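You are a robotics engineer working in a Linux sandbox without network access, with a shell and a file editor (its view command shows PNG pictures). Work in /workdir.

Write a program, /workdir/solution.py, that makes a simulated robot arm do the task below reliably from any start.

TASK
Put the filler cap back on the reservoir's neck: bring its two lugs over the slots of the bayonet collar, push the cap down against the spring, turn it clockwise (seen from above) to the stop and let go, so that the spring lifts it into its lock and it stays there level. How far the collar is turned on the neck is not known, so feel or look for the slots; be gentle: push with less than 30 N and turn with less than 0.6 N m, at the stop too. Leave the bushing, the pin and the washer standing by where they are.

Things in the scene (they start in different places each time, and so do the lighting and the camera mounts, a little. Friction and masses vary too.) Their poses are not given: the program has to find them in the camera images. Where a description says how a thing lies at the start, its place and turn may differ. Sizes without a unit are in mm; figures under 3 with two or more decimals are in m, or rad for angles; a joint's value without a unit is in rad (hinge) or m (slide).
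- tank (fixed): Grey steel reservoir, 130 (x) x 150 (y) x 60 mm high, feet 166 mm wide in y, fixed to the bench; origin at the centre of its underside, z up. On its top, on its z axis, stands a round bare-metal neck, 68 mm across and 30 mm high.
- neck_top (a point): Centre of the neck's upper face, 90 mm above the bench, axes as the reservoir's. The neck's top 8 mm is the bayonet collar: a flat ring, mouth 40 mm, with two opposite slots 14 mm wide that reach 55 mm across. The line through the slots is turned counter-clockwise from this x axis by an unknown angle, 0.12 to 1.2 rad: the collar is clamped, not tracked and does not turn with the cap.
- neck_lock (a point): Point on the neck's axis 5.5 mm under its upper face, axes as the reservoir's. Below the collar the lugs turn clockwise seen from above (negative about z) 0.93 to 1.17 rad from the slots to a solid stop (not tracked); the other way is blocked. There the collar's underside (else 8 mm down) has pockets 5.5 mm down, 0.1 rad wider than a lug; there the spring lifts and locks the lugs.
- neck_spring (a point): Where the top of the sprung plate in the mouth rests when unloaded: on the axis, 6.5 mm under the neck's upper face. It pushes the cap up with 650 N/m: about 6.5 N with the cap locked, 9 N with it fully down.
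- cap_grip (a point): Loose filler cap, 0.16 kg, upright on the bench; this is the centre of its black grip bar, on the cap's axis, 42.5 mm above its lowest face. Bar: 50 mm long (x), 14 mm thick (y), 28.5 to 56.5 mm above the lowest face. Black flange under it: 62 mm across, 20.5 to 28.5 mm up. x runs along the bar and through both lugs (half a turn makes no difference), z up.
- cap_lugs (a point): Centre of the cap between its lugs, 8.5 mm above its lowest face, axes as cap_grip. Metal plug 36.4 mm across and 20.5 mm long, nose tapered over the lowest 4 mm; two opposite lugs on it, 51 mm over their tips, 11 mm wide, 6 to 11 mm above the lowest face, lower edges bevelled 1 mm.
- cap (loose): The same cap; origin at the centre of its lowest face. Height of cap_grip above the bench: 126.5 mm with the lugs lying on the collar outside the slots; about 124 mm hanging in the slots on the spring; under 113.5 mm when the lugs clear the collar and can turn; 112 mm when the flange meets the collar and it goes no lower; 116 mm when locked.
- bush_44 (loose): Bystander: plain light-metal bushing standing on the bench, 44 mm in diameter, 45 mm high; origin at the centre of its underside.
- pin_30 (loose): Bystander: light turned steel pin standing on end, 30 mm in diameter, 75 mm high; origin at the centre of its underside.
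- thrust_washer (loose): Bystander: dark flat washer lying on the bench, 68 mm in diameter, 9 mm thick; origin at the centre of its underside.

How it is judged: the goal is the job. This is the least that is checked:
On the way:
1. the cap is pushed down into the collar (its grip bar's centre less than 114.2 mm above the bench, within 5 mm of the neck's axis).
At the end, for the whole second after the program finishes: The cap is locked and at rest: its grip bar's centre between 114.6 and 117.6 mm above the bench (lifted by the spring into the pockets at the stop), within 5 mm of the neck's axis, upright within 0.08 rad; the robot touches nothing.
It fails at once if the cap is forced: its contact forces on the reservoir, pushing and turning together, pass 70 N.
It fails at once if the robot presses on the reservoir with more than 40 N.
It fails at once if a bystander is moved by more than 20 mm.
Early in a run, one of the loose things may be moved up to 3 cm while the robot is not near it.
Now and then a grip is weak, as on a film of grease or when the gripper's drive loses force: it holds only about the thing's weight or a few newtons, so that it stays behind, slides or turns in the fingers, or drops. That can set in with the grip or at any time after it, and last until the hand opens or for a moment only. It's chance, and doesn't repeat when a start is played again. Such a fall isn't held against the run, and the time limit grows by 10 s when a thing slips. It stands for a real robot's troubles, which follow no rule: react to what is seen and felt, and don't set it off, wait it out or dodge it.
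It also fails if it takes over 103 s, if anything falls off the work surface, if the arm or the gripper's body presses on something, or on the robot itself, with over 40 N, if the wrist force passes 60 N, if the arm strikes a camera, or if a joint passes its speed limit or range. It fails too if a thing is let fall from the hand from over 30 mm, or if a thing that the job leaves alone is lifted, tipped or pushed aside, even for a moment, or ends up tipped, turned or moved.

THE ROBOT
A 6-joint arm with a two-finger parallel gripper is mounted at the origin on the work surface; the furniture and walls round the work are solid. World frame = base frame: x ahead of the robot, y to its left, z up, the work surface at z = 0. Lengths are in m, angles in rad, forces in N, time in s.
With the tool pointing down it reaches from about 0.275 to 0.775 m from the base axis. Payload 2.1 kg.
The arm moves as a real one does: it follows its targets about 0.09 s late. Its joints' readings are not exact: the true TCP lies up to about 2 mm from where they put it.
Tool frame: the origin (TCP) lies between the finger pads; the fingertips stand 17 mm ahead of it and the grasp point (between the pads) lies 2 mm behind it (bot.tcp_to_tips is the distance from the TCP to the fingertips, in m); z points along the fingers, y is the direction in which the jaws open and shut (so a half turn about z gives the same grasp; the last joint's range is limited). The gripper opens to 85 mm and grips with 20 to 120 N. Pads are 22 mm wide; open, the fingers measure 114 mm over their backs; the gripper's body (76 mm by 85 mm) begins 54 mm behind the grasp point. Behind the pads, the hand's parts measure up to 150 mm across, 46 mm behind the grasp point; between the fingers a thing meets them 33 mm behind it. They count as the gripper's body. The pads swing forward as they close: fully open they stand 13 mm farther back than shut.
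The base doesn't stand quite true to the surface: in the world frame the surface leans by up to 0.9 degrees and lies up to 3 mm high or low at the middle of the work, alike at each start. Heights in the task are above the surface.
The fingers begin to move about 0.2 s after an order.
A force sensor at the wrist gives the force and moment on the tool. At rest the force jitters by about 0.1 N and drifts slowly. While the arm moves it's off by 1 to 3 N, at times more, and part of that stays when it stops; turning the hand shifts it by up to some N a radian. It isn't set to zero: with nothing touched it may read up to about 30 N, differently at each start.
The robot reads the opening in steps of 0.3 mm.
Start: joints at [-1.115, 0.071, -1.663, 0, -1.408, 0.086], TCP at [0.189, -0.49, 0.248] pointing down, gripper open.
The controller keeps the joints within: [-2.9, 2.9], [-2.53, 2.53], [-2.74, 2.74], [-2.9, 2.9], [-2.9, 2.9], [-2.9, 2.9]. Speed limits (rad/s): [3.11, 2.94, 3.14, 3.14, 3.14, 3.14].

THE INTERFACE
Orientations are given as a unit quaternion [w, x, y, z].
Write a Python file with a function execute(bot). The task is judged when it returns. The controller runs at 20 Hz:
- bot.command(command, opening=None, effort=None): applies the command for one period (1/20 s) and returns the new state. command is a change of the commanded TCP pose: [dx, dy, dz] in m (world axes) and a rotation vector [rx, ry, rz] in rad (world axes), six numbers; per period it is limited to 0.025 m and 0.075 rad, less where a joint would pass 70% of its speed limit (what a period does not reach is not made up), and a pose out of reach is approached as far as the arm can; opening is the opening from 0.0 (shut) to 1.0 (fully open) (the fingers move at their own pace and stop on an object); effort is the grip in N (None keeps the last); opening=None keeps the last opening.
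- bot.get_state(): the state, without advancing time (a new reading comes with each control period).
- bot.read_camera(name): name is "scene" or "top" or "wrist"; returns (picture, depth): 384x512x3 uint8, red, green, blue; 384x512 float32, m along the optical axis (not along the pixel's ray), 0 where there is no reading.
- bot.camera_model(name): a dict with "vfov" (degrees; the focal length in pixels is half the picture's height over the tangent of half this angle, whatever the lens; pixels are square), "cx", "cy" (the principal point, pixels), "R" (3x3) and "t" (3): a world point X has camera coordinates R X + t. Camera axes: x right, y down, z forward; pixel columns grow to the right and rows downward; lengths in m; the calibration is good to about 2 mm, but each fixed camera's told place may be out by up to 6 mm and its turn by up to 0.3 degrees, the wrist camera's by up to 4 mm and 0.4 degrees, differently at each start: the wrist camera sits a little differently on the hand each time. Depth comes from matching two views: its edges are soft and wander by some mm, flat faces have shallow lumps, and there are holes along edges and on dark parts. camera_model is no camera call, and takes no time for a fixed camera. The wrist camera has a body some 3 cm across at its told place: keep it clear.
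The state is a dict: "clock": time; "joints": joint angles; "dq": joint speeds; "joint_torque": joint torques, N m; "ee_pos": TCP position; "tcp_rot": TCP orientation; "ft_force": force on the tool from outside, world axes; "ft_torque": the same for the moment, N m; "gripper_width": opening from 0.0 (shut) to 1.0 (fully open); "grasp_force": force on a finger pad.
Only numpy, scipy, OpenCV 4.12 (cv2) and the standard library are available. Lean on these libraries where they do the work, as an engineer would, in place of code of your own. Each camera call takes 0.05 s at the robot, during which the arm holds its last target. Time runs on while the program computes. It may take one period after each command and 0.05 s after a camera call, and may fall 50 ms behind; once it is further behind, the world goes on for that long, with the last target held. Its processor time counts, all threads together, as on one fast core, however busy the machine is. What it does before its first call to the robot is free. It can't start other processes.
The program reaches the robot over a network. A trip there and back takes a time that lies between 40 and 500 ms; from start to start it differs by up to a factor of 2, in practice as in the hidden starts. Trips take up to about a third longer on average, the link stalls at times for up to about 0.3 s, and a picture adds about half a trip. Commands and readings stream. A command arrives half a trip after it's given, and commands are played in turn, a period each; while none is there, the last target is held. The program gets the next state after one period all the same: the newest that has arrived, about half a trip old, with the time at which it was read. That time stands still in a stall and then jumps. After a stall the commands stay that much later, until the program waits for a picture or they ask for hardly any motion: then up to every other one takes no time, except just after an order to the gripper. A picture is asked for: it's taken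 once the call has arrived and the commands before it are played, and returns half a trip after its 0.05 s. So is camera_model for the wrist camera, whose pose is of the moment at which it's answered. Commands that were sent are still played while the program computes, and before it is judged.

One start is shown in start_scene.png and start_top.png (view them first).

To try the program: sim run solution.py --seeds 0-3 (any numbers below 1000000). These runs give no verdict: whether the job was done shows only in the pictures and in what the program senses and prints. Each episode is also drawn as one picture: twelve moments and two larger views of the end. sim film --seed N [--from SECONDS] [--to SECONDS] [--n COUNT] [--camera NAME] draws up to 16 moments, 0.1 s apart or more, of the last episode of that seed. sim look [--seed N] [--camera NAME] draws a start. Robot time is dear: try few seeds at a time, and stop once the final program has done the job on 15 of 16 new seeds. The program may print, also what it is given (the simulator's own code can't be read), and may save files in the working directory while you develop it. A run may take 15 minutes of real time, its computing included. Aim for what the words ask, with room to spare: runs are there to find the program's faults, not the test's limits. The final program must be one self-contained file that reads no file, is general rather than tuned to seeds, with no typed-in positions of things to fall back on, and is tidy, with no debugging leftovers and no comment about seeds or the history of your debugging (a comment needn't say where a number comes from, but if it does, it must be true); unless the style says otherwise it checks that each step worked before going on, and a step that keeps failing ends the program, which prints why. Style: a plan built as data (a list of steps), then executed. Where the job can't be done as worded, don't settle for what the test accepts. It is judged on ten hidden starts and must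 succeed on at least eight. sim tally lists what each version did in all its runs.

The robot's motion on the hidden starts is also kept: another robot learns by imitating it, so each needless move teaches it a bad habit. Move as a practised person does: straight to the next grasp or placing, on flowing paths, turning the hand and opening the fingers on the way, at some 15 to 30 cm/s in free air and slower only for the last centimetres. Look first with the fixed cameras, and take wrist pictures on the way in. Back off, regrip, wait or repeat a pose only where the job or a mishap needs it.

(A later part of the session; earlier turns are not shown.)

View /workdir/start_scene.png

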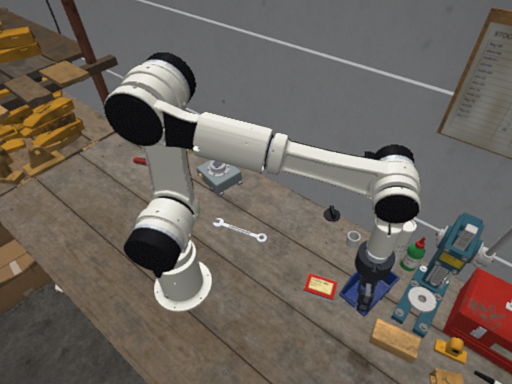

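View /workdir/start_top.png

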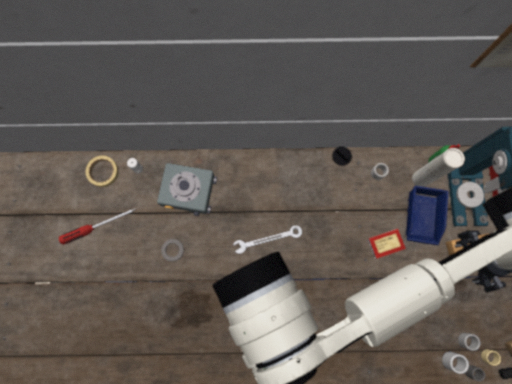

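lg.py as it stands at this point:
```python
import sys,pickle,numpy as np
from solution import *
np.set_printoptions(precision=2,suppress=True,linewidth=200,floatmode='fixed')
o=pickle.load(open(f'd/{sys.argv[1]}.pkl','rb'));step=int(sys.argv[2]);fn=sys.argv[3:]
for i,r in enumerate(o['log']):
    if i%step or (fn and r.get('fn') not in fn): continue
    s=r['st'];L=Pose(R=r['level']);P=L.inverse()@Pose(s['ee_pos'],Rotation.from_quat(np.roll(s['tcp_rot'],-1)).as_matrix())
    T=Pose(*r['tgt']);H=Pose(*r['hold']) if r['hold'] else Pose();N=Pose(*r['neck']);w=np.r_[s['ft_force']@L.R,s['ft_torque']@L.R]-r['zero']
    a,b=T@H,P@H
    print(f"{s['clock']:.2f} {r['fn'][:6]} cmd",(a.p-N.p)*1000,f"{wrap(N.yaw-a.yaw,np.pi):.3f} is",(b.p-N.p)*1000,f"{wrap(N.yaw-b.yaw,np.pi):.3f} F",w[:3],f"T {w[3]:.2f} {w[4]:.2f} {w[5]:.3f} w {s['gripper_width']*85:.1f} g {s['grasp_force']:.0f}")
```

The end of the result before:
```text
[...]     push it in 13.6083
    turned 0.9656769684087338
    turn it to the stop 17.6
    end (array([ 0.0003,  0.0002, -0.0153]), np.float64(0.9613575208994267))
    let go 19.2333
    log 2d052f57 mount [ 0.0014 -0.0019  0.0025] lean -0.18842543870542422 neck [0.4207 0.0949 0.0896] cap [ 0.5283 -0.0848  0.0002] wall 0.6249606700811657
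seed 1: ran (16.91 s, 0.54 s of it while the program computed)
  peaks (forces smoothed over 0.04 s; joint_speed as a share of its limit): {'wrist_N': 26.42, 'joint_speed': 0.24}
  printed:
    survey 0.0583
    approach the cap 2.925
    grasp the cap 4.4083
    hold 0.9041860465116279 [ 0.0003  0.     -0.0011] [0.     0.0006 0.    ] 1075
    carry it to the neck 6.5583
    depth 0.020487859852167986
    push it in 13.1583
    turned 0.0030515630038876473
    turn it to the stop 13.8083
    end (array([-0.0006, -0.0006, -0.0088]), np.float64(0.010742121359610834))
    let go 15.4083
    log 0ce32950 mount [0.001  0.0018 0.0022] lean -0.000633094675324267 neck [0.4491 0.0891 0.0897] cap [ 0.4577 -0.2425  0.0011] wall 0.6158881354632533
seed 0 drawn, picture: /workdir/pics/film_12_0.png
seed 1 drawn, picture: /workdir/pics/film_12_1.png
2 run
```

```bash
cd /workdir; python3 lg.py 2d052f57 2 push_cap turn_cap release_cap grasp_cap | cut -c1-150
```

```bash
cd /workdir; python3 lg.py 0ce32950 1 push_cap turn_cap release_cap | tail -95|head -70| cut -c1-150
```

```text
3.74 grasp_ cmd [  85.13 -179.69  -38.60] 0.450 is [  85.25 -179.88  -37.65] 0.450 F [0.05 0.01 0.28] T 0.01 0.00 -0.004 w 42.6 g 0
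3.84 grasp_ cmd [  86.09 -179.67  -39.06] 0.454 is [  85.11 -179.89  -37.97] 0.450 F [ 0.20 -0.07  0.25] T 0.01 -0.00 -0.004 w 42.6 g 0
3.92 grasp_ cmd [  89.20 -179.61  -41.31] 0.467 is [  85.00 -179.89  -38.22] 0.450 F [0.23 0.05 0.13] T 0.01 0.00 -0.006 w 42.6 g 0
4.03 grasp_ cmd [  94.01 -179.51  -47.05] 0.488 is [  85.32 -180.08  -38.58] 0.453 F [-0.18  0.33  0.61] T 0.01 0.01 -0.002 w 42.6 g 0
4.14 grasp_ cmd [  98.48 -179.42  -56.28] 0.506 is [  87.99 -180.42  -39.59] 0.463 F [ 0.21 -0.50  0.50] T 0.01 0.00 -0.003 w 42.6 g 0
4.23 grasp_ cmd [ 101.38 -179.36  -67.11] 0.519 is [  92.14 -180.25  -43.09] 0.479 F [ 0.64 -0.54  0.98] T 0.01 -0.01 -0.008 w 42.6 g 0
4.34 grasp_ cmd [ 102.77 -179.33  -77.29] 0.524 is [  97.13 -179.80  -51.96] 0.499 F [ 0.23 -0.07  0.00] T 0.02 0.00 0.006 w 42.6 g 0
4.44 grasp_ cmd [ 103.20 -179.32  -84.78] 0.526 is [ 100.13 -179.47  -63.10] 0.513 F [1.00 0.08 0.33] T 0.03 -0.02 -0.006 w 42.6 g 0
4.54 grasp_ cmd [ 103.28 -179.32  -88.63] 0.527 is [ 102.02 -179.39  -73.80] 0.521 F [ 0.97  0.88 -0.03] T 0.04 0.00 0.002 w 42.6 g 0
4.63 grasp_ cmd [ 103.29 -179.32  -89.70] 0.527 is [ 103.18 -179.49  -81.41] 0.525 F [0.89 0.57 0.05] T 0.04 0.01 0.007 w 42.6 g 0
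4.74 grasp_ cmd [ 103.29 -179.32  -89.76] 0.527 is [ 103.14 -179.61  -87.31] 0.526 F [0.69 0.18 0.15] T 0.04 0.01 0.002 w 42.6 g 0
4.84 grasp_ cmd [ 103.29 -179.32  -89.76] 0.527 is [ 103.33 -179.70  -89.08] 0.526 F [0.66 0.42 0.20] T 0.04 0.01 -0.002 w 42.6 g 0
4.92 grasp_ cmd [ 103.29 -179.32  -89.76] 0.527 is [ 103.62 -179.71  -89.13] 0.526 F [0.76 0.38 0.13] T 0.04 0.00 -0.001 w 40.0 g 0
5.03 grasp_ cmd [ 103.29 -179.32  -89.76] 0.527 is [ 103.67 -179.70  -89.13] 0.526 F [0.68 0.37 0.13] T 0.04 0.00 0.001 w 24.4 g 0
5.13 grasp_ cmd [ 103.29 -179.32  -89.76] 0.527 is [ 103.64 -179.65  -89.16] 0.526 F [-0.99 -0.37  4.72] T -0.21 0.14 -0.038 w 12.8 g 60
7.21 push_c cmd [-46.04 -36.65  27.67] -0.246 is [-45.94 -37.04  27.78] -0.246 F [-0.20 -3.12 -1.31] T -0.24 -0.10 -0.060 w 12.8 g 60
7.29 push_c cmd [-45.04 -35.84  27.59] -0.241 is [-46.02 -37.06  27.69] -0.246 F [-0.14 -3.01 -1.50] T -0.24 -0.11 -0.062 w 12.8 g 60
7.40 push_c cmd [-41.44 -32.98  27.23] -0.222 is [-46.06 -37.07  27.65] -0.246 F [-0.01 -3.27 -1.37] T -0.25 -0.10 -0.060 w 12.8 g 60
7.50 push_c cmd [-34.43 -27.40  26.21] -0.184 is [-46.11 -36.60  27.39] -0.241 F [-0.26 -3.43 -1.33] T -0.26 -0.07 -0.059 w 12.8 g 60
7.60 push_c cmd [-24.91 -19.81  24.10] -0.133 is [-43.28 -34.60  27.38] -0.227 F [ 0.06 -3.20 -1.69] T -0.25 -0.09 -0.063 w 12.8 g 60
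7.71 push_c cmd [-14.72 -11.71  20.51] -0.079 is [-37.53 -30.25  27.01] -0.197 F [-0.66 -2.84 -1.59] T -0.26 -0.04 -0.052 w 12.8 g 60
7.80 push_c cmd [-6.02 -4.79 15.15] -0.032 is [-29.83 -24.14  25.68] -0.156 F [-0.17 -2.54 -1.14] T -0.23 -0.04 -0.056 w 12.8 g 60
7.89 push_c cmd [-1.17 -0.93  8.72] -0.006 is [-20.89 -16.73  22.97] -0.109 F [ 0.33 -1.86 -0.96] T -0.19 -0.04 -0.046 w 12.8 g 60
7.99 push_c cmd [-0.07 -0.06  4.36] -0.000 is [-11.44  -8.77  18.28] -0.060 F [-0.62 -2.29 -1.35] T -0.15 -0.04 -0.036 w 12.8 g 60
8.11 push_c cmd [-0.00 -0.00  3.08] -0.000 is [-3.83 -2.13 10.70] -0.020 F [ 0.52 -1.26 -1.11] T -0.11 -0.05 -0.034 w 12.8 g 60
8.20 push_c cmd [0.00 0.00 2.75] 0.000 is [-1.48 -0.17  5.47] -0.006 F [-0.11 -1.27 -1.75] T -0.12 -0.00 -0.033 w 12.8 g 60
8.31 push_c cmd [0.00 0.00 2.25] 0.000 is [-0.19  0.02  3.64] -0.001 F [-0.27 -1.70 -1.04] T -0.13 0.01 -0.033 w 12.8 g 60
8.41 push_c cmd [0.00 0.00 1.75] 0.000 is [0.09 0.00 3.35] -0.000 F [-0.31 -1.75 -1.06] T -0.14 0.02 -0.032 w 12.8 g 60
8.51 push_c cmd [0.00 0.00 1.25] 0.000 is [0.26 0.02 3.11] -0.000 F [ 0.19  0.29 -0.14] T 0.00 -0.01 0.003 w 12.8 g 60
8.61 push_c cmd [0.00 0.00 0.75] 0.000 is [0.34 0.02 2.82] -0.000 F [ 0.16 -0.03 -0.23] T 0.00 0.01 0.002 w 12.8 g 60
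8.70 push_c cmd [0.00 0.00 0.25] 0.000 is [0.38 0.02 2.43] -0.000 F [ 0.21  0.07 -0.04] T -0.00 0.01 0.003 w 12.8 g 60
8.81 push_c cmd [ 0.00  0.00 -0.25] 0.000 is [ 0.26 -0.04  1.62] 0.000 F [ 0.36  0.16 -0.29] T -0.00 -0.00 0.006 w 12.8 g 60
8.90 push_c cmd [ 0.00  0.00 -0.75] 0.000 is [ 0.17 -0.12  0.95] 0.000 F [ 0.23  0.17 -0.37] T 0.01 -0.01 0.002 w 12.8 g 60
8.99 push_c cmd [ 0.00  0.00 -1.25] 0.000 is [ 0.12 -0.15  0.38] 0.000 F [0.20 0.05 0.02] T 0.00 -0.00 -0.003 w 12.8 g 60
9.11 push_c cmd [ 0.00  0.00 -1.75] 0.000 is [ 0.10 -0.16 -0.26] 0.000 F [-0.02 -0.08 -0.29] T -0.01 0.01 -0.001 w 12.8 g 60
9.18 push_c cmd [ 0.00  0.00 -2.25] 0.000 is [ 0.10 -0.17 -0.65] 0.000 F [ 0.12  0.05 -0.12] T -0.01 0.00 0.005 w 12.8 g 60
9.30 push_c cmd [ 0.00  0.00 -2.75] 0.000 is [ 0.09 -0.18 -1.25] 0.000 F [ 0.24  0.01 -0.10] T 0.00 -0.00 0.004 w 12.8 g 60
9.41 push_c cmd [ 0.00  0.00 -3.25] 0.000 is [ 0.08 -0.20 -1.80] 0.000 F [ 0.21  0.20 -0.08] T -0.00 -0.01 0.003 w 12.8 g 60
9.45 push_c cmd [ 0.00  0.00 -3.75] 0.000 is [ 0.09 -0.20 -2.00] 0.000 F [ 0.27  0.16 -0.24] T -0.00 -0.00 0.003 w 12.8 g 60
9.60 push_c cmd [ 0.00  0.00 -4.25] 0.000 is [ 0.08 -0.21 -2.77] 0.000 F [ 0.46 -0.04 -0.14] T 0.00 -0.01 0.000 w 12.8 g 60
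9.71 push_c cmd [ 0.00  0.00 -4.75] 0.000 is [ 0.08 -0.22 -3.18] 0.000 F [ 0.29 -0.08 -0.37] T -0.01 -0.01 0.002 w 12.8 g 60
9.81 push_c cmd [ 0.00  0.00 -5.25] 0.000 is [ 0.11 -0.22 -3.61] 0.000 F [ 0.30 -0.25 -0.17] T -0.01 -0.01 0.002 w 12.8 g 60
9.90 push_c cmd [ 0.00  0.00 -5.75] 0.000 is [ 0.09 -0.23 -4.10] 0.000 F [ 0.21  0.02 -0.17] T -0.01 -0.00 0.002 w 12.8 g 60
9.99 push_c cmd [ 0.00  0.00 -6.25] 0.000 is [ 0.09 -0.24 -4.56] 0.000 F [ 0.18 -0.09 -0.09] T -0.01 0.00 0.000 w 12.8 g 60
10.09 push_c cmd [ 0.00  0.00 -6.75] 0.000 is [ 0.09 -0.25 -5.05] 0.000 F [0.28 0.02 0.02] T 0.00 -0.00 -0.000 w 12.8 g 60
10.20 push_c cmd [ 0.00  0.00 -7.25] 0.000 is [ 0.10 -0.25 -5.59] 0.000 F [ 0.34  0.05 -0.17] T -0.00 -0.00 0.001 w 12.8 g 60
10.29 push_c cmd [ 0.00  0.00 -7.75] 0.000 is [ 0.10 -0.26 -6.05] 0.000 F [ 0.47 -0.18 -0.10] T 0.00 -0.01 0.002 w 12.8 g 60
10.41 push_c cmd [ 0.00  0.00 -8.25] 0.000 is [ 0.12 -0.27 -6.61] 0.000 F [0.09 0.27 0.35] T 0.03 0.02 0.012 w 12.8 g 60
10.50 push_c cmd [ 0.00  0.00 -8.75] 0.000 is [ 0.13 -0.27 -7.04] 0.000 F [0.15 0.53 0.67] T 0.06 0.04 0.011 w 12.8 g 60
10.59 push_c cmd [ 0.00  0.00 -9.25] 0.000 is [ 0.14 -0.27 -7.50] 0.000 F [0.05 0.72 0.91] T 0.10 0.06 0.008 w 12.8 g 60
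10.70 push_c cmd [ 0.00  0.00 -9.75] 0.000 is [ 0.14 -0.28 -8.03] 0.000 F [0.10 0.71 1.32] T 0.13 0.08 0.018 w 12.8 g 60
10.81 push_c cmd [  0.00   0.00 -10.25] 0.000 is [ 0.16 -0.29 -8.56] 0.000 F [-0.43  0.85  1.71] T 0.17 0.11 0.027 w 12.8 g 60
10.89 push_c cmd [  0.00   0.00 -10.75] 0.000 is [ 0.16 -0.28 -8.98] 0.000 F [-0.47  1.09  2.09] T 0.21 0.12 0.031 w 12.8 g 60
11.00 push_c cmd [  0.00   0.00 -11.25] 0.000 is [ 0.17 -0.29 -9.51] 0.000 F [-0.34  1.26  1.85] T 0.22 0.13 0.036 w 12.8 g 60
11.08 push_c cmd [  0.00   0.00 -11.75] 0.000 is [ 0.17 -0.29 -9.93] 0.000 F [-0.59  0.99  2.01] T 0.20 0.14 0.039 w 12.8 g 60
11.21 push_c cmd [  0.00   0.00 -12.25] 0.000 is [  0.17  -0.28 -10.56] 0.000 F [-0.80  1.08  2.36] T 0.17 0.12 0.034 w 12.8 g 60
11.29 push_c cmd [  0.00   0.00 -12.75] 0.000 is [  0.16  -0.27 -10.98] 0.000 F [-1.06  0.76  2.62] T 0.16 0.13 0.026 w 12.8 g 60
11.41 push_c cmd [  0.00   0.00 -13.25] 0.000 is [  0.18  -0.25 -11.54] 0.000 F [-0.81  0.40  3.00] T 0.09 0.12 0.020 w 12.8 g 60
11.51 push_c cmd [  0.00   0.00 -13.75] 0.000 is [  0.17  -0.25 -12.05] 0.000 F [-0.78  0.32  3.18] T 0.03 0.09 0.007 w 12.8 g 60
11.61 push_c cmd [  0.00   0.00 -14.25] 0.000 is [  0.18  -0.24 -12.55] 0.000 F [-0.91  0.24  3.79] T 0.01 0.09 0.008 w 12.8 g 60
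11.71 push_c cmd [  0.00   0.00 -14.75] 0.000 is [  0.18  -0.24 -13.04] -0.000 F [-0.72  0.18  4.25] T 0.00 0.08 -0.001 w 12.8 g 60
11.81 push_c cmd [  0.00   0.00 -15.25] 0.000 is [  0.18  -0.24 -13.54] -0.000 F [-0.68  0.13  4.44] T -0.02 0.07 -0.003 w 12.8 g 60
11.91 push_c cmd [  0.00   0.00 -15.75] 0.000 is [  0.17  -0.22 -14.05] -0.000 F [-0.39 -0.17  4.83] T -0.07 0.05 -0.012 w 12.8 g 60
12.01 push_c cmd [  0.00   0.00 -16.25] 0.000 is [  0.17  -0.21 -14.55] -0.000 F [-0.41 -0.41  4.80] T -0.09 0.04 -0.013 w 12.8 g 60
12.09 push_c cmd [  0.00   0.00 -16.75] 0.000 is [  0.18  -0.21 -14.96] 0.000 F [-0.28 -0.19  5.31] T -0.09 0.03 -0.016 w 12.8 g 60
12.20 push_c cmd [  0.00   0.00 -17.25] 0.000 is [  0.18  -0.20 -15.50] 0.000 F [-0.45 -0.28  5.77] T -0.09 0.03 -0.013 w 12.8 g 60
12.30 push_c cmd [  0.00   0.00 -17.75] 0.000 is [  0.17  -0.18 -16.00] -0.000 F [-0.77 -0.24  5.85] T -0.14 0.01 -0.015 w 12.8 g 61
12.40 push_c cmd [  0.00   0.00 -18.25] 0.000 is [  0.17  -0.19 -16.50] -0.000 F [-0.94 -0.30  6.42] T -0.14 0.02 -0.015 w 12.8 g 61
12.50 push_c cmd [  0.00   0.00 -18.75] 0.000 is [  0.16  -0.19 -17.01] -0.000 F [-0.55 -0.24  6.80] T -0.13 0.01 -0.024 w 12.8 g 61
12.61 push_c cmd [  0.00   0.00 -19.25] 0.000 is [  0.18  -0.19 -17.51] -0.000 F [-0.78 -0.17  7.09] T -0.12 0.03 -0.011 w 12.8 g 61
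12.69 push_c cmd [  0.00   0.00 -19.75] 0.000 is [  0.18  -0.18 -17.92] -0.000 F [-1.00 -0.28  7.29] T -0.12 0.06 -0.016 w 12.8 g 61
12.79 push_c cmd [  0.00   0.00 -20.25] 0.000 is [  0.19  -0.17 -18.39] -0.000 F [-0.91 -0.09  7.61] T -0.13 0.07 -0.017 w 12.8 g 61
12.89 push_c cmd [  0.00   0.00 -20.75] 0.000 is [  0.20  -0.17 -18.87] -0.000 F [-1.18 -0.26  8.03] T -0.10 0.09 -0.007 w 12.8 g 61
13.00 push_c cmd [  0.00   0.00 -21.25] 0.000 is [  0.20  -0.17 -19.39] -0.000 F [-1.12 -0.49  8.32] T -0.11 0.11 -0.013 w 12.8 g 61
13.10 push_c cmd [  0.00   0.00 -21.75] 0.000 is [  0.27  -0.11 -19.63] -0.000 F [-4.05 -0.22 16.48] T -0.12 0.42 -0.015 w 12.8 g 62
13.18 push_c cmd [  0.00   0.00 -21.75] 0.000 is [  0.31  -0.07 -19.68] -0.000 F [-6.56 -0.38 20.92] T -0.19 0.76 -0.016 w 12.8 g 63
13.31 push_c cmd [  0.00   0.00 -21.75] 0.000 is [  0.37  -0.02 -19.78] -0.000 F [-10.95  -0.71  29.73] T -0.27 1.29 -0.008 w 12.8 g 64
13.41 push_c cmd [  0.00   0.00 -21.75] 0.000 is [  0.39   0.02 -19.81] -0.000 F [-12.98  -1.16  33.09] T -0.33 1.51 0.008 w 12.8 g 65
13.50 push_c cmd [  0.00   0.00 -21.75] 0.000 is [  0.40   0.01 -19.81] -0.000 F [-13.06  -1.15  33.04] T -0.35 1.54 0.014 w 12.8 g 65
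13.61 push_c cmd [  0.00   0.00 -21.75] 0.000 is [  0.40   0.02 -19.81] -0.000 F [-13.05  -1.05  33.12] T -0.35 1.54 0.007 w 12.8 g 65
13.69 turn_c cmd [ -0.20  -0.02 -19.03] 0.050 is [  0.40   0.01 -19.81] -0.000 F [-13.01  -0.99  33.20] T -0.35 1.54 0.006 w 12.8 g 65
13.79 turn_c cmd [ -0.40  -0.03 -19.03] 0.100 is [  0.40   0.02 -19.81] 0.000 F [-13.02  -1.66  32.73] T -0.42 1.49 0.013 w 12.8 g 65
13.89 turn_c cmd [ -0.50  -0.05 -19.03] 0.150 is [  0.67  -0.05 -19.27] 0.030 F [ 0.62 -0.26  8.17] T -0.17 -0.32 0.007 w 12.8 g 61
13.99 turn_c cmd [ -0.50  -0.05 -19.03] 0.200 is [  0.55   0.00 -18.78] 0.075 F [ 2.31 -0.28  8.54] T -0.22 -0.73 0.001 w 12.8 g 61
14.10 turn_c cmd [ -0.50  -0.05 -19.03] 0.250 is [  0.37   0.11 -18.71] 0.128 F [2.88 0.16 8.38] T -0.18 -0.77 -0.002 w 12.8 g 61
14.21 turn_c cmd [ -0.50  -0.05 -19.03] 0.300 is [  0.28   0.21 -18.74] 0.182 F [2.61 0.52 7.93] T -0.14 -0.57 0.031 w 12.8 g 61
14.31 turn_c cmd [ -0.50  -0.05 -19.03] 0.350 is [  0.38   0.31 -18.61] 0.232 F [1.51 0.94 7.84] T -0.13 -0.36 0.033 w 12.8 g 61
14.40 turn_c cmd [ -0.50  -0.05 -19.03] 0.400 is [  0.47   0.38 -18.36] 0.278 F [2.45 0.55 6.66] T -0.10 -0.37 0.050 w 12.8 g 61
14.51 turn_c cmd [ -0.50  -0.05 -19.03] 0.450 is [  0.47   0.46 -18.40] 0.332 F [2.69 2.04 7.88] T 0.03 -0.47 0.065 w 12.8 g 61
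14.59 turn_c cmd [ -0.49  -0.04 -19.03] 0.500 is [  0.40   0.41 -18.58] 0.374 F [3.68 2.49 7.41] T 0.09 -0.66 0.097 w 12.8 g 61
14.70 turn_c cmd [ -0.46  -0.02 -19.03] 0.550 is [  0.21   0.33 -18.84] 0.427 F [4.21 2.73 7.57] T 0.08 -0.73 0.093 w 12.8 g 61
14.78 turn_c cmd [ -0.43   0.00 -19.03] 0.600 is [  0.11   0.30 -18.88] 0.466 F [3.99 3.08 8.24] T 0.12 -0.64 0.097 w 12.8 g 61
14.90 turn_c cmd [ -0.40   0.02 -19.03] 0.650 is [  0.03   0.25 -18.92] 0.524 F [3.67 2.77 7.79] T 0.10 -0.57 0.100 w 12.8 g 61
15.00 turn_c cmd [ -0.37   0.04 -19.03] 0.700 is [ -0.01   0.24 -18.96] 0.574 F [3.56 3.12 7.78] T 0.09 -0.51 0.096 w 12.8 g 61
15.11 turn_c cmd [ -0.35   0.07 -19.03] 0.750 is [ -0.04   0.25 -19.01] 0.625 F [3.76 3.59 8.39] T 0.08 -0.48 0.116 w 12.8 g 61
15.21 turn_c cmd [ -0.32   0.10 -19.03] 0.800 is [ -0.07   0.24 -19.02] 0.674 F [3.97 3.44 8.42] T 0.12 -0.45 0.123 w 12.8 g 61
15.29 turn_c cmd [ -0.28   0.13 -19.03] 0.810 is [ -0.06   0.25 -19.03] 0.715 F [4.43 3.95 7.92] T 0.11 -0.45 0.114 w 12.8 g 61
15.40 turn_c cmd [ -0.23   0.17 -19.03] 0.820 is [ -0.07   0.26 -19.06] 0.769 F [4.49 3.77 8.15] T 0.11 -0.42 0.122 w 12.8 g 61
15.51 turn_c cmd [ -0.19   0.20 -19.03] 0.830 is [ -0.10   0.33 -19.27] 0.800 F [4.75 3.26 8.14] T -0.02 -0.46 0.117 w 12.8 g 61
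15.60 turn_c cmd [ -0.14   0.23 -19.03] 0.840 is [ -0.08   0.32 -19.24] 0.812 F [4.88 3.55 8.22] T 0.10 -0.41 0.124 w 12.8 g 61
15.69 turn_c cmd [ -0.09   0.27 -19.03] 0.850 is [ -0.06   0.32 -19.16] 0.822 F [4.89 4.11 7.97] T 0.13 -0.35 0.121 w 12.8 g 61
15.81 turn_c cmd [ -0.04   0.32 -19.03] 0.860 is [ -0.03   0.32 -19.14] 0.834 F [4.64 4.13 8.06] T 0.13 -0.32 0.123 w 12.8 g 61
15.90 turn_c cmd [  0.01   0.36 -19.03] 0.870 is [ -0.03   0.33 -19.16] 0.843 F [4.51 4.26 8.01] T 0.11 -0.30 0.120 w 12.8 g 61
16.01 turn_c cmd [  0.06   0.41 -19.03] 0.880 is [ -0.00   0.34 -19.19] 0.854 F [4.29 4.34 8.35] T 0.09 -0.27 0.118 w 12.8 g 61
16.11 turn_c cmd [  0.10   0.45 -19.03] 0.890 is [  0.02   0.35 -19.20] 0.864 F [4.35 4.09 8.20] T 0.06 -0.26 0.125 w 12.8 g 61
16.21 turn_c cmd [  0.14   0.49 -19.03] 0.900 is [  0.04   0.36 -19.22] 0.874 F [4.36 3.74 8.09] T 0.03 -0.25 0.110 w 12.8 g 61
16.29 turn_c cmd [  0.18   0.52 -19.03] 0.910 is [  0.06   0.37 -19.22] 0.883 F [4.34 3.70 8.35] T 0.02 -0.24 0.105 w 12.8 g 61
16.40 turn_c cmd [  0.22   0.56 -19.03] 0.920 is [  0.09   0.39 -19.23] 0.893 F [3.90 3.56 8.32] T 0.01 -0.22 0.106 w 12.8 g 61
16.51 turn_c cmd [  0.26   0.59 -19.03] 0.930 is [  0.11   0.42 -19.24] 0.904 F [4.61 3.94 8.21] T 0.00 -0.23 0.104 w 12.8 g 61
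16.61 turn_c cmd [  0.30   0.63 -19.03] 0.940 is [  0.14   0.44 -19.27] 0.913 F [4.70 3.81 8.03] T -0.02 -0.22 0.102 w 12.8 g 61
16.71 turn_c cmd [  0.35   0.67 -19.03] 0.950 is [  0.16   0.46 -19.25] 0.921 F [4.47 4.12 8.14] T 0.01 -0.20 0.104 w 12.8 g 61
16.80 turn_c cmd [  0.39   0.71 -19.03] 0.960 is [  0.18   0.48 -19.24] 0.930 F [4.64 3.82 8.02] T -0.01 -0.20 0.104 w 12.8 g 61
16.90 turn_c cmd [  0.44   0.75 -19.03] 0.970 is [  0.21   0.51 -19.26] 0.940 F [5.02 3.70 8.21] T -0.02 -0.21 0.105 w 12.8 g 61
17.00 turn_c cmd [  0.49   0.78 -19.03] 0.980 is [  0.24   0.52 -19.28] 0.950 F [4.72 3.28 8.21] T -0.04 -0.19 0.102 w 12.8 g 61
17.10 turn_c cmd [  0.53   0.81 -19.03] 0.990 is [  0.29   0.58 -19.27] 0.960 F [5.03 3.91 8.55] T -0.01 -0.20 0.144 w 12.8 g 61
17.20 turn_c cmd [  0.56   0.83 -19.03] 0.995 is [  0.34   0.64 -19.28] 0.970 F [4.78 3.79 8.24] T 0.03 -0.17 0.291 w 12.8 g 61
17.30 turn_c cmd [  0.56   0.83 -19.03] 0.995 is [  0.37   0.66 -19.27] 0.979 F [4.23 3.76 8.41] T 0.03 -0.11 0.498 w 12.8 g 61
17.40 turn_c cmd [  0.56   0.83 -19.03] 0.995 is [  0.36   0.67 -19.28] 0.988 F [3.90 3.45 8.82] T -0.01 -0.03 0.689 w 12.8 g 61
17.51 turn_c cmd [  0.56   0.83 -19.03] 0.995 is [  0.38   0.68 -19.29] 0.991 F [3.76 2.94 9.30] T -0.05 0.01 0.729 w 12.8 g 61
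17.60 turn_c cmd [  0.56   0.83 -19.03] 0.946 is [  0.37   0.67 -19.29] 0.992 F [3.73 3.03 9.03] T -0.03 0.01 0.740 w 12.8 g 61
17.69 releas cmd [  0.56   0.83 -19.03] 0.946 is [  0.37   0.68 -19.29] 0.992 F [3.76 3.20 9.06] T -0.03 0.01 0.736 w 12.8 g 61
17.80 releas cmd [  0.56   0.83 -19.03] 0.946 is [  0.38   0.68 -19.30] 0.973 F [3.37 2.71 9.96] T -0.24 0.10 0.090 w 12.8 g 61
17.90 releas cmd [  0.56   0.83 -19.03] 0.946 is [  0.38   0.76 -19.21] 0.950 F [3.61 4.81 7.86] T 0.18 0.04 0.039 w 12.8 g 61
18.00 releas cmd [  0.56   0.83 -19.03] 0.946 is [  0.46   0.96 -19.06] 0.946 F [0.86 3.22 9.77] T 0.23 0.22 0.035 w 16.4 g 4
18.11 releas cmd [  0.56   0.83 -19.03] 0.946 is [  0.51   1.21 -19.23] 0.945 F [4.70 5.46 1.59] T 0.54 -0.03 0.105 w 32.2 g 0
18.18 releas cmd [  0.56   0.83 -18.28] 0.946 is [  0.29   1.07 -19.45] 0.945 F [4.74 5.33 1.31] T 0.55 -0.03 0.109 w 42.1 g 0
18.31 releas cmd [  0.56   0.83 -13.65] 0.946 is [  0.28   0.88 -19.45] 0.945 F [4.71 5.18 1.55] T 0.54 -0.03 0.112 w 42.6 g 0
18.38 releas cmd [ 0.56  0.83 -1.98] 0.946 is [  0.14   0.69 -19.42] 0.945 F [4.95 5.47 1.47] T 0.54 -0.03 0.103 w 42.6 g 0
18.50 releas cmd [ 0.56  0.83 15.97] 0.946 is [ -0.55   0.13 -17.66] 0.945 F [4.36 5.09 0.92] T 0.54 -0.03 0.104 w 42.6 g 0
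18.61 releas cmd [ 0.56  0.83 33.92] 0.946 is [-0.55  0.10 -9.12] 0.946 F [4.05 5.92 0.09] T 0.55 -0.01 0.111 w 42.6 g 0
18.71 releas cmd [ 0.56  0.83 45.59] 0.946 is [-0.04  0.31  6.39] 0.946 F [4.54 5.60 1.03] T 0.54 -0.01 0.104 w 42.6 g 0
18.81 releas cmd [ 0.56  0.83 50.22] 0.946 is [ 0.72  0.66 25.47] 0.946 F [4.99 6.51 1.82] T 0.54 -0.03 0.109 w 42.6 g 0
18.91 releas cmd [ 0.56  0.83 50.97] 0.946 is [ 1.46  1.00 41.40] 0.946 F [5.09 5.19 2.06] T 0.53 -0.03 0.109 w 42.6 g 0
```

```text
10.47 push_c cmd [  0.00   0.00 -11.25] 0.000 is [ 0.14 -0.21 -9.88] 0.000 F [-0.35 -0.91  2.53] T -0.21 0.04 -0.027 w 12.8 g 59
10.51 push_c cmd [  0.00   0.00 -11.50] 0.000 is [  0.14  -0.20 -10.09] 0.000 F [-0.15 -0.92  2.80] T -0.24 0.04 -0.030 w 12.8 g 59
10.56 push_c cmd [  0.00   0.00 -11.75] 0.000 is [  0.14  -0.19 -10.33] 0.000 F [-0.42 -1.00  2.78] T -0.25 0.04 -0.028 w 12.8 g 59
10.60 push_c cmd [  0.00   0.00 -12.00] 0.000 is [  0.14  -0.20 -10.55] 0.000 F [-0.16 -1.02  2.96] T -0.27 0.04 -0.030 w 12.8 g 59
10.66 push_c cmd [  0.00   0.00 -12.25] 0.000 is [  0.14  -0.19 -10.83] 0.000 F [-0.43 -1.07  3.32] T -0.29 0.05 -0.037 w 12.8 g 59
10.71 push_c cmd [  0.00   0.00 -12.50] 0.000 is [  0.14  -0.19 -11.09] 0.000 F [-0.36 -1.23  3.39] T -0.30 0.05 -0.044 w 12.8 g 60
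10.77 push_c cmd [  0.00   0.00 -12.75] 0.000 is [  0.14  -0.18 -11.38] 0.000 F [-0.42 -1.37  3.48] T -0.31 0.05 -0.035 w 12.8 g 60
10.81 push_c cmd [  0.00   0.00 -13.00] 0.000 is [  0.14  -0.18 -11.59] -0.000 F [-0.50 -1.34  3.72] T -0.32 0.05 -0.040 w 12.8 g 60
10.86 push_c cmd [  0.00   0.00 -13.25] 0.000 is [  0.14  -0.19 -11.84] 0.000 F [-0.27 -1.17  4.02] T -0.32 0.05 -0.038 w 12.8 g 60
10.91 push_c cmd [  0.00   0.00 -13.50] 0.000 is [  0.14  -0.18 -12.08] -0.000 F [-0.17 -1.29  4.11] T -0.33 0.05 -0.037 w 12.8 g 60
10.95 push_c cmd [  0.00   0.00 -13.75] 0.000 is [  0.14  -0.18 -12.27] -0.000 F [-0.28 -1.24  4.20] T -0.34 0.05 -0.034 w 12.8 g 60
11.00 push_c cmd [  0.00   0.00 -14.00] 0.000 is [  0.14  -0.17 -12.51] -0.000 F [-0.35 -1.56  4.25] T -0.35 0.07 -0.044 w 12.8 g 60
11.06 push_c cmd [  0.00   0.00 -14.25] 0.000 is [  0.14  -0.18 -12.80] -0.000 F [-0.46 -1.30  4.49] T -0.36 0.06 -0.036 w 12.8 g 60
11.11 push_c cmd [  0.00   0.00 -14.50] 0.000 is [  0.15  -0.17 -13.04] -0.000 F [-0.37 -1.28  4.61] T -0.36 0.07 -0.033 w 12.8 g 60
11.17 push_c cmd [  0.00   0.00 -14.75] 0.000 is [  0.14  -0.19 -13.35] -0.000 F [-0.28 -1.59  4.79] T -0.36 0.07 -0.039 w 12.8 g 60
11.19 push_c cmd [  0.00   0.00 -15.00] 0.000 is [  0.14  -0.19 -13.47] -0.000 F [-0.49 -1.35  4.97] T -0.37 0.07 -0.036 w 12.8 g 60
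11.25 push_c cmd [  0.00   0.00 -15.25] 0.000 is [  0.15  -0.18 -13.76] -0.000 F [-0.50 -1.56  5.08] T -0.37 0.07 -0.035 w 12.8 g 60
11.31 push_c cmd [  0.00   0.00 -15.50] 0.000 is [  0.14  -0.17 -14.06] -0.000 F [-0.62 -1.57  5.20] T -0.38 0.08 -0.038 w 12.8 g 60
11.35 push_c cmd [  0.00   0.00 -15.75] 0.000 is [  0.15  -0.17 -14.26] -0.000 F [-0.44 -1.53  5.24] T -0.38 0.08 -0.030 w 12.8 g 60
11.41 push_c cmd [  0.00   0.00 -16.00] 0.000 is [  0.13  -0.17 -14.56] -0.000 F [-0.46 -1.64  5.38] T -0.38 0.08 -0.032 w 12.8 g 60
11.46 push_c cmd [  0.00   0.00 -16.25] 0.000 is [  0.14  -0.18 -14.81] -0.000 F [-0.60 -1.68  5.84] T -0.38 0.09 -0.040 w 12.8 g 60
11.51 push_c cmd [  0.00   0.00 -16.50] 0.000 is [  0.14  -0.18 -15.05] -0.000 F [-0.46 -1.85  5.86] T -0.38 0.09 -0.040 w 12.8 g 60
11.54 push_c cmd [  0.00   0.00 -16.75] 0.000 is [  0.14  -0.18 -15.22] -0.000 F [-0.76 -1.69  6.10] T -0.37 0.09 -0.032 w 12.8 g 60
11.62 push_c cmd [  0.00   0.00 -17.00] 0.000 is [  0.14  -0.19 -15.59] -0.000 F [-0.89 -1.66  6.17] T -0.39 0.10 -0.034 w 12.8 g 60
11.66 push_c cmd [  0.00   0.00 -17.25] 0.000 is [  0.14  -0.18 -15.81] -0.000 F [-0.71 -1.84  6.46] T -0.38 0.11 -0.029 w 12.8 g 60
11.72 push_c cmd [  0.00   0.00 -17.50] 0.000 is [  0.14  -0.18 -16.09] -0.000 F [-0.78 -1.93  6.54] T -0.37 0.12 -0.037 w 12.8 g 60
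11.76 push_c cmd [  0.00   0.00 -17.75] 0.000 is [  0.15  -0.19 -16.30] -0.000 F [-0.69 -1.65  6.62] T -0.39 0.12 -0.035 w 12.8 g 60
11.81 push_c cmd [  0.00   0.00 -18.00] 0.000 is [  0.14  -0.18 -16.55] -0.000 F [-1.04 -1.69  6.63] T -0.38 0.13 -0.035 w 12.8 g 60
11.87 push_c cmd [  0.00   0.00 -18.25] 0.000 is [  0.15  -0.18 -16.82] -0.000 F [-1.13 -1.83  6.97] T -0.39 0.14 -0.036 w 12.8 g 60
11.91 push_c cmd [  0.00   0.00 -18.50] 0.000 is [  0.14  -0.18 -17.02] -0.000 F [-1.06 -1.73  7.15] T -0.38 0.15 -0.031 w 12.8 g 60
11.97 push_c cmd [  0.00   0.00 -18.75] 0.000 is [  0.15  -0.18 -17.29] -0.000 F [-0.95 -2.01  7.30] T -0.38 0.16 -0.038 w 12.8 g 60
12.01 push_c cmd [  0.00   0.00 -19.00] 0.000 is [  0.14  -0.18 -17.50] -0.000 F [-0.98 -2.05  7.44] T -0.39 0.17 -0.032 w 12.8 g 60
12.06 push_c cmd [  0.00   0.00 -19.25] 0.000 is [  0.15  -0.18 -17.74] -0.000 F [-1.17 -1.82  7.75] T -0.39 0.19 -0.036 w 12.8 g 60
12.11 push_c cmd [  0.00   0.00 -19.50] 0.000 is [  0.14  -0.18 -17.98] -0.000 F [-1.30 -1.98  7.67] T -0.39 0.19 -0.027 w 12.8 g 60
12.17 push_c cmd [  0.00   0.00 -19.75] 0.000 is [  0.15  -0.19 -18.26] -0.000 F [-1.32 -1.84  7.80] T -0.39 0.21 -0.029 w 12.8 g 60
12.21 push_c cmd [  0.00   0.00 -20.00] 0.000 is [  0.15  -0.18 -18.45] -0.000 F [-1.38 -1.70  8.17] T -0.39 0.22 -0.029 w 12.8 g 60
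12.26 push_c cmd [  0.00   0.00 -20.25] 0.000 is [  0.15  -0.18 -18.69] -0.000 F [-1.49 -1.59  8.35] T -0.39 0.23 -0.027 w 12.8 g 60
12.31 push_c cmd [  0.00   0.00 -20.50] 0.000 is [  0.16  -0.18 -18.93] -0.000 F [-1.49 -1.70  8.52] T -0.39 0.24 -0.030 w 12.8 g 60
12.35 push_c cmd [  0.00   0.00 -20.75] 0.000 is [  0.16  -0.18 -19.12] -0.000 F [-1.47 -1.94  8.63] T -0.38 0.25 -0.029 w 12.8 g 60
12.42 push_c cmd [  0.00   0.00 -21.00] 0.000 is [  0.15  -0.19 -19.45] -0.000 F [-1.75 -1.97  9.06] T -0.39 0.26 -0.030 w 12.8 g 60
12.46 push_c cmd [  0.00   0.00 -21.25] 0.000 is [  0.16  -0.18 -19.64] -0.000 F [-1.90 -1.81  9.21] T -0.39 0.27 -0.028 w 12.8 g 60
12.51 push_c cmd [  0.00   0.00 -21.50] 0.000 is [  0.16  -0.18 -19.88] -0.000 F [-1.93 -1.65  9.55] T -0.38 0.27 -0.025 w 12.8 g 60
12.57 push_c cmd [  0.00   0.00 -21.75] 0.000 is [  0.15  -0.18 -20.16] -0.000 F [-1.88 -1.67  9.69] T -0.39 0.29 -0.022 w 12.8 g 60
12.61 push_c cmd [  0.00   0.00 -22.00] 0.000 is [  0.16  -0.18 -20.36] -0.000 F [-2.02 -1.47  9.82] T -0.39 0.30 -0.024 w 12.8 g 60
12.66 push_c cmd [  0.00   0.00 -22.25] 0.000 is [  0.14  -0.17 -20.49] -0.000 F [-3.92 -0.88 16.70] T -0.30 0.54 -0.022 w 12.8 g 61
12.71 push_c cmd [  0.00   0.00 -22.25] 0.000 is [  0.14  -0.16 -20.50] -0.000 F [-4.61 -1.61 18.65] T -0.44 0.70 -0.041 w 12.8 g 62
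12.77 push_c cmd [  0.00   0.00 -22.25] 0.000 is [  0.16  -0.15 -20.51] -0.000 F [-6.23 -1.70 21.22] T -0.47 0.94 -0.037 w 12.8 g 62
12.81 push_c cmd [  0.00   0.00 -22.25] 0.000 is [  0.15  -0.15 -20.54] -0.000 F [-7.27 -1.56 23.95] T -0.48 1.11 -0.040 w 12.8 g 62
12.85 push_c cmd [  0.00   0.00 -22.25] 0.000 is [  0.15  -0.15 -20.56] -0.000 F [-7.93 -1.68 26.44] T -0.52 1.23 -0.037 w 12.8 g 63
12.92 push_c cmd [  0.00   0.00 -22.25] 0.000 is [  0.15  -0.15 -20.57] -0.000 F [-8.55 -1.99 26.98] T -0.56 1.31 -0.043 w 12.8 g 63
12.96 push_c cmd [  0.00   0.00 -22.25] 0.000 is [  0.15  -0.15 -20.57] -0.000 F [-8.51 -2.06 26.93] T -0.56 1.33 -0.049 w 12.8 g 63
13.01 push_c cmd [  0.00   0.00 -22.25] 0.000 is [  0.15  -0.15 -20.57] -0.000 F [-8.66 -2.09 26.92] T -0.56 1.34 -0.050 w 12.8 g 63
13.06 push_c cmd [  0.00   0.00 -22.25] 0.000 is [  0.15  -0.14 -20.56] -0.000 F [-8.71 -2.11 26.98] T -0.56 1.34 -0.045 w 12.8 g 63
13.12 push_c cmd [  0.00   0.00 -22.25] 0.000 is [  0.16  -0.15 -20.56] -0.000 F [-8.50 -2.04 26.97] T -0.56 1.34 -0.049 w 12.8 g 63
13.16 push_c cmd [  0.00   0.00 -22.25] 0.000 is [  0.16  -0.15 -20.56] -0.000 F [-8.69 -2.10 26.94] T -0.57 1.34 -0.055 w 12.8 g 63
13.22 turn_c cmd [ -0.06  -0.01 -19.89] 0.025 is [  0.16  -0.15 -20.56] -0.000 F [-8.48 -2.16 27.08] T -0.56 1.34 -0.048 w 12.8 g 63
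13.26 turn_c cmd [ -0.11  -0.03 -19.89] 0.050 is [  0.15  -0.15 -20.57] -0.000 F [-8.65 -2.00 26.94] T -0.57 1.34 -0.050 w 12.8 g 63
13.31 turn_c cmd [ -0.17  -0.04 -19.89] 0.075 is [  0.15  -0.14 -20.57] -0.000 F [-8.55 -2.07 27.01] T -0.56 1.35 -0.052 w 12.8 g 63
13.36 turn_c cmd [ -0.23  -0.06 -19.89] 0.100 is [  0.16  -0.14 -20.57] 0.003 F [-8.09 -1.54 26.10] T -0.45 1.26 0.136 w 12.8 g 63
13.41 turn_c cmd [ -0.23  -0.06 -19.89] 0.100 is [  0.26  -0.08 -20.44] 0.018 F [-0.14 -0.84  9.35] T -0.20 -0.10 0.063 w 12.8 g 60
13.46 turn_c cmd [ -0.23  -0.06 -19.89] 0.100 is [  0.33  -0.01 -20.28] 0.039 F [-0.21 -0.33  8.89] T -0.13 -0.01 0.039 w 12.8 g 60
13.51 turn_c cmd [ -0.23  -0.06 -19.89] 0.100 is [  0.36   0.04 -20.20] 0.062 F [0.10 0.17 8.89] T -0.07 -0.06 0.045 w 12.8 g 60
13.56 turn_c cmd [ -0.23  -0.06 -19.89] 0.100 is [  0.39   0.06 -20.13] 0.082 F [0.66 0.02 8.59] T -0.04 -0.12 0.040 w 12.8 g 60
13.60 turn_c cmd [ -0.23  -0.06 -19.89] 0.100 is [  0.38   0.09 -20.12] 0.091 F [ 0.74 -0.16  8.30] T -0.04 -0.14 0.042 w 12.8 g 60
13.64 turn_c cmd [ -0.23  -0.06 -19.89] 0.100 is [  0.39   0.09 -20.11] 0.095 F [ 0.85 -0.01  8.12] T -0.04 -0.16 0.039 w 12.8 g 60
13.71 turn_c cmd [ -0.23  -0.06 -19.89] 0.100 is [  0.38   0.09 -20.11] 0.098 F [0.84 0.09 8.20] T -0.04 -0.17 0.046 w 12.8 g 60
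13.76 turn_c cmd [ -0.23  -0.06 -19.89] 0.100 is [  0.39   0.09 -20.12] 0.099 F [0.82 0.18 8.33] T -0.03 -0.17 0.038 w 12.8 g 60
13.81 turn_c cmd [ -0.23  -0.05 -19.89] 0.026 is [  0.39   0.09 -20.11] 0.099 F [0.94 0.15 8.10] T -0.03 -0.17 0.040 w 12.8 g 60
13.86 releas cmd [ -0.23  -0.05 -19.89] 0.026 is [  0.39   0.09 -20.12] 0.099 F [0.95 0.31 8.05] T -0.03 -0.17 0.038 w 12.8 g 60
13.91 releas cmd [ -0.23  -0.05 -19.89] 0.026 is [  0.40   0.09 -20.11] 0.099 F [1.01 0.13 8.18] T -0.03 -0.17 0.041 w 12.8 g 60
```

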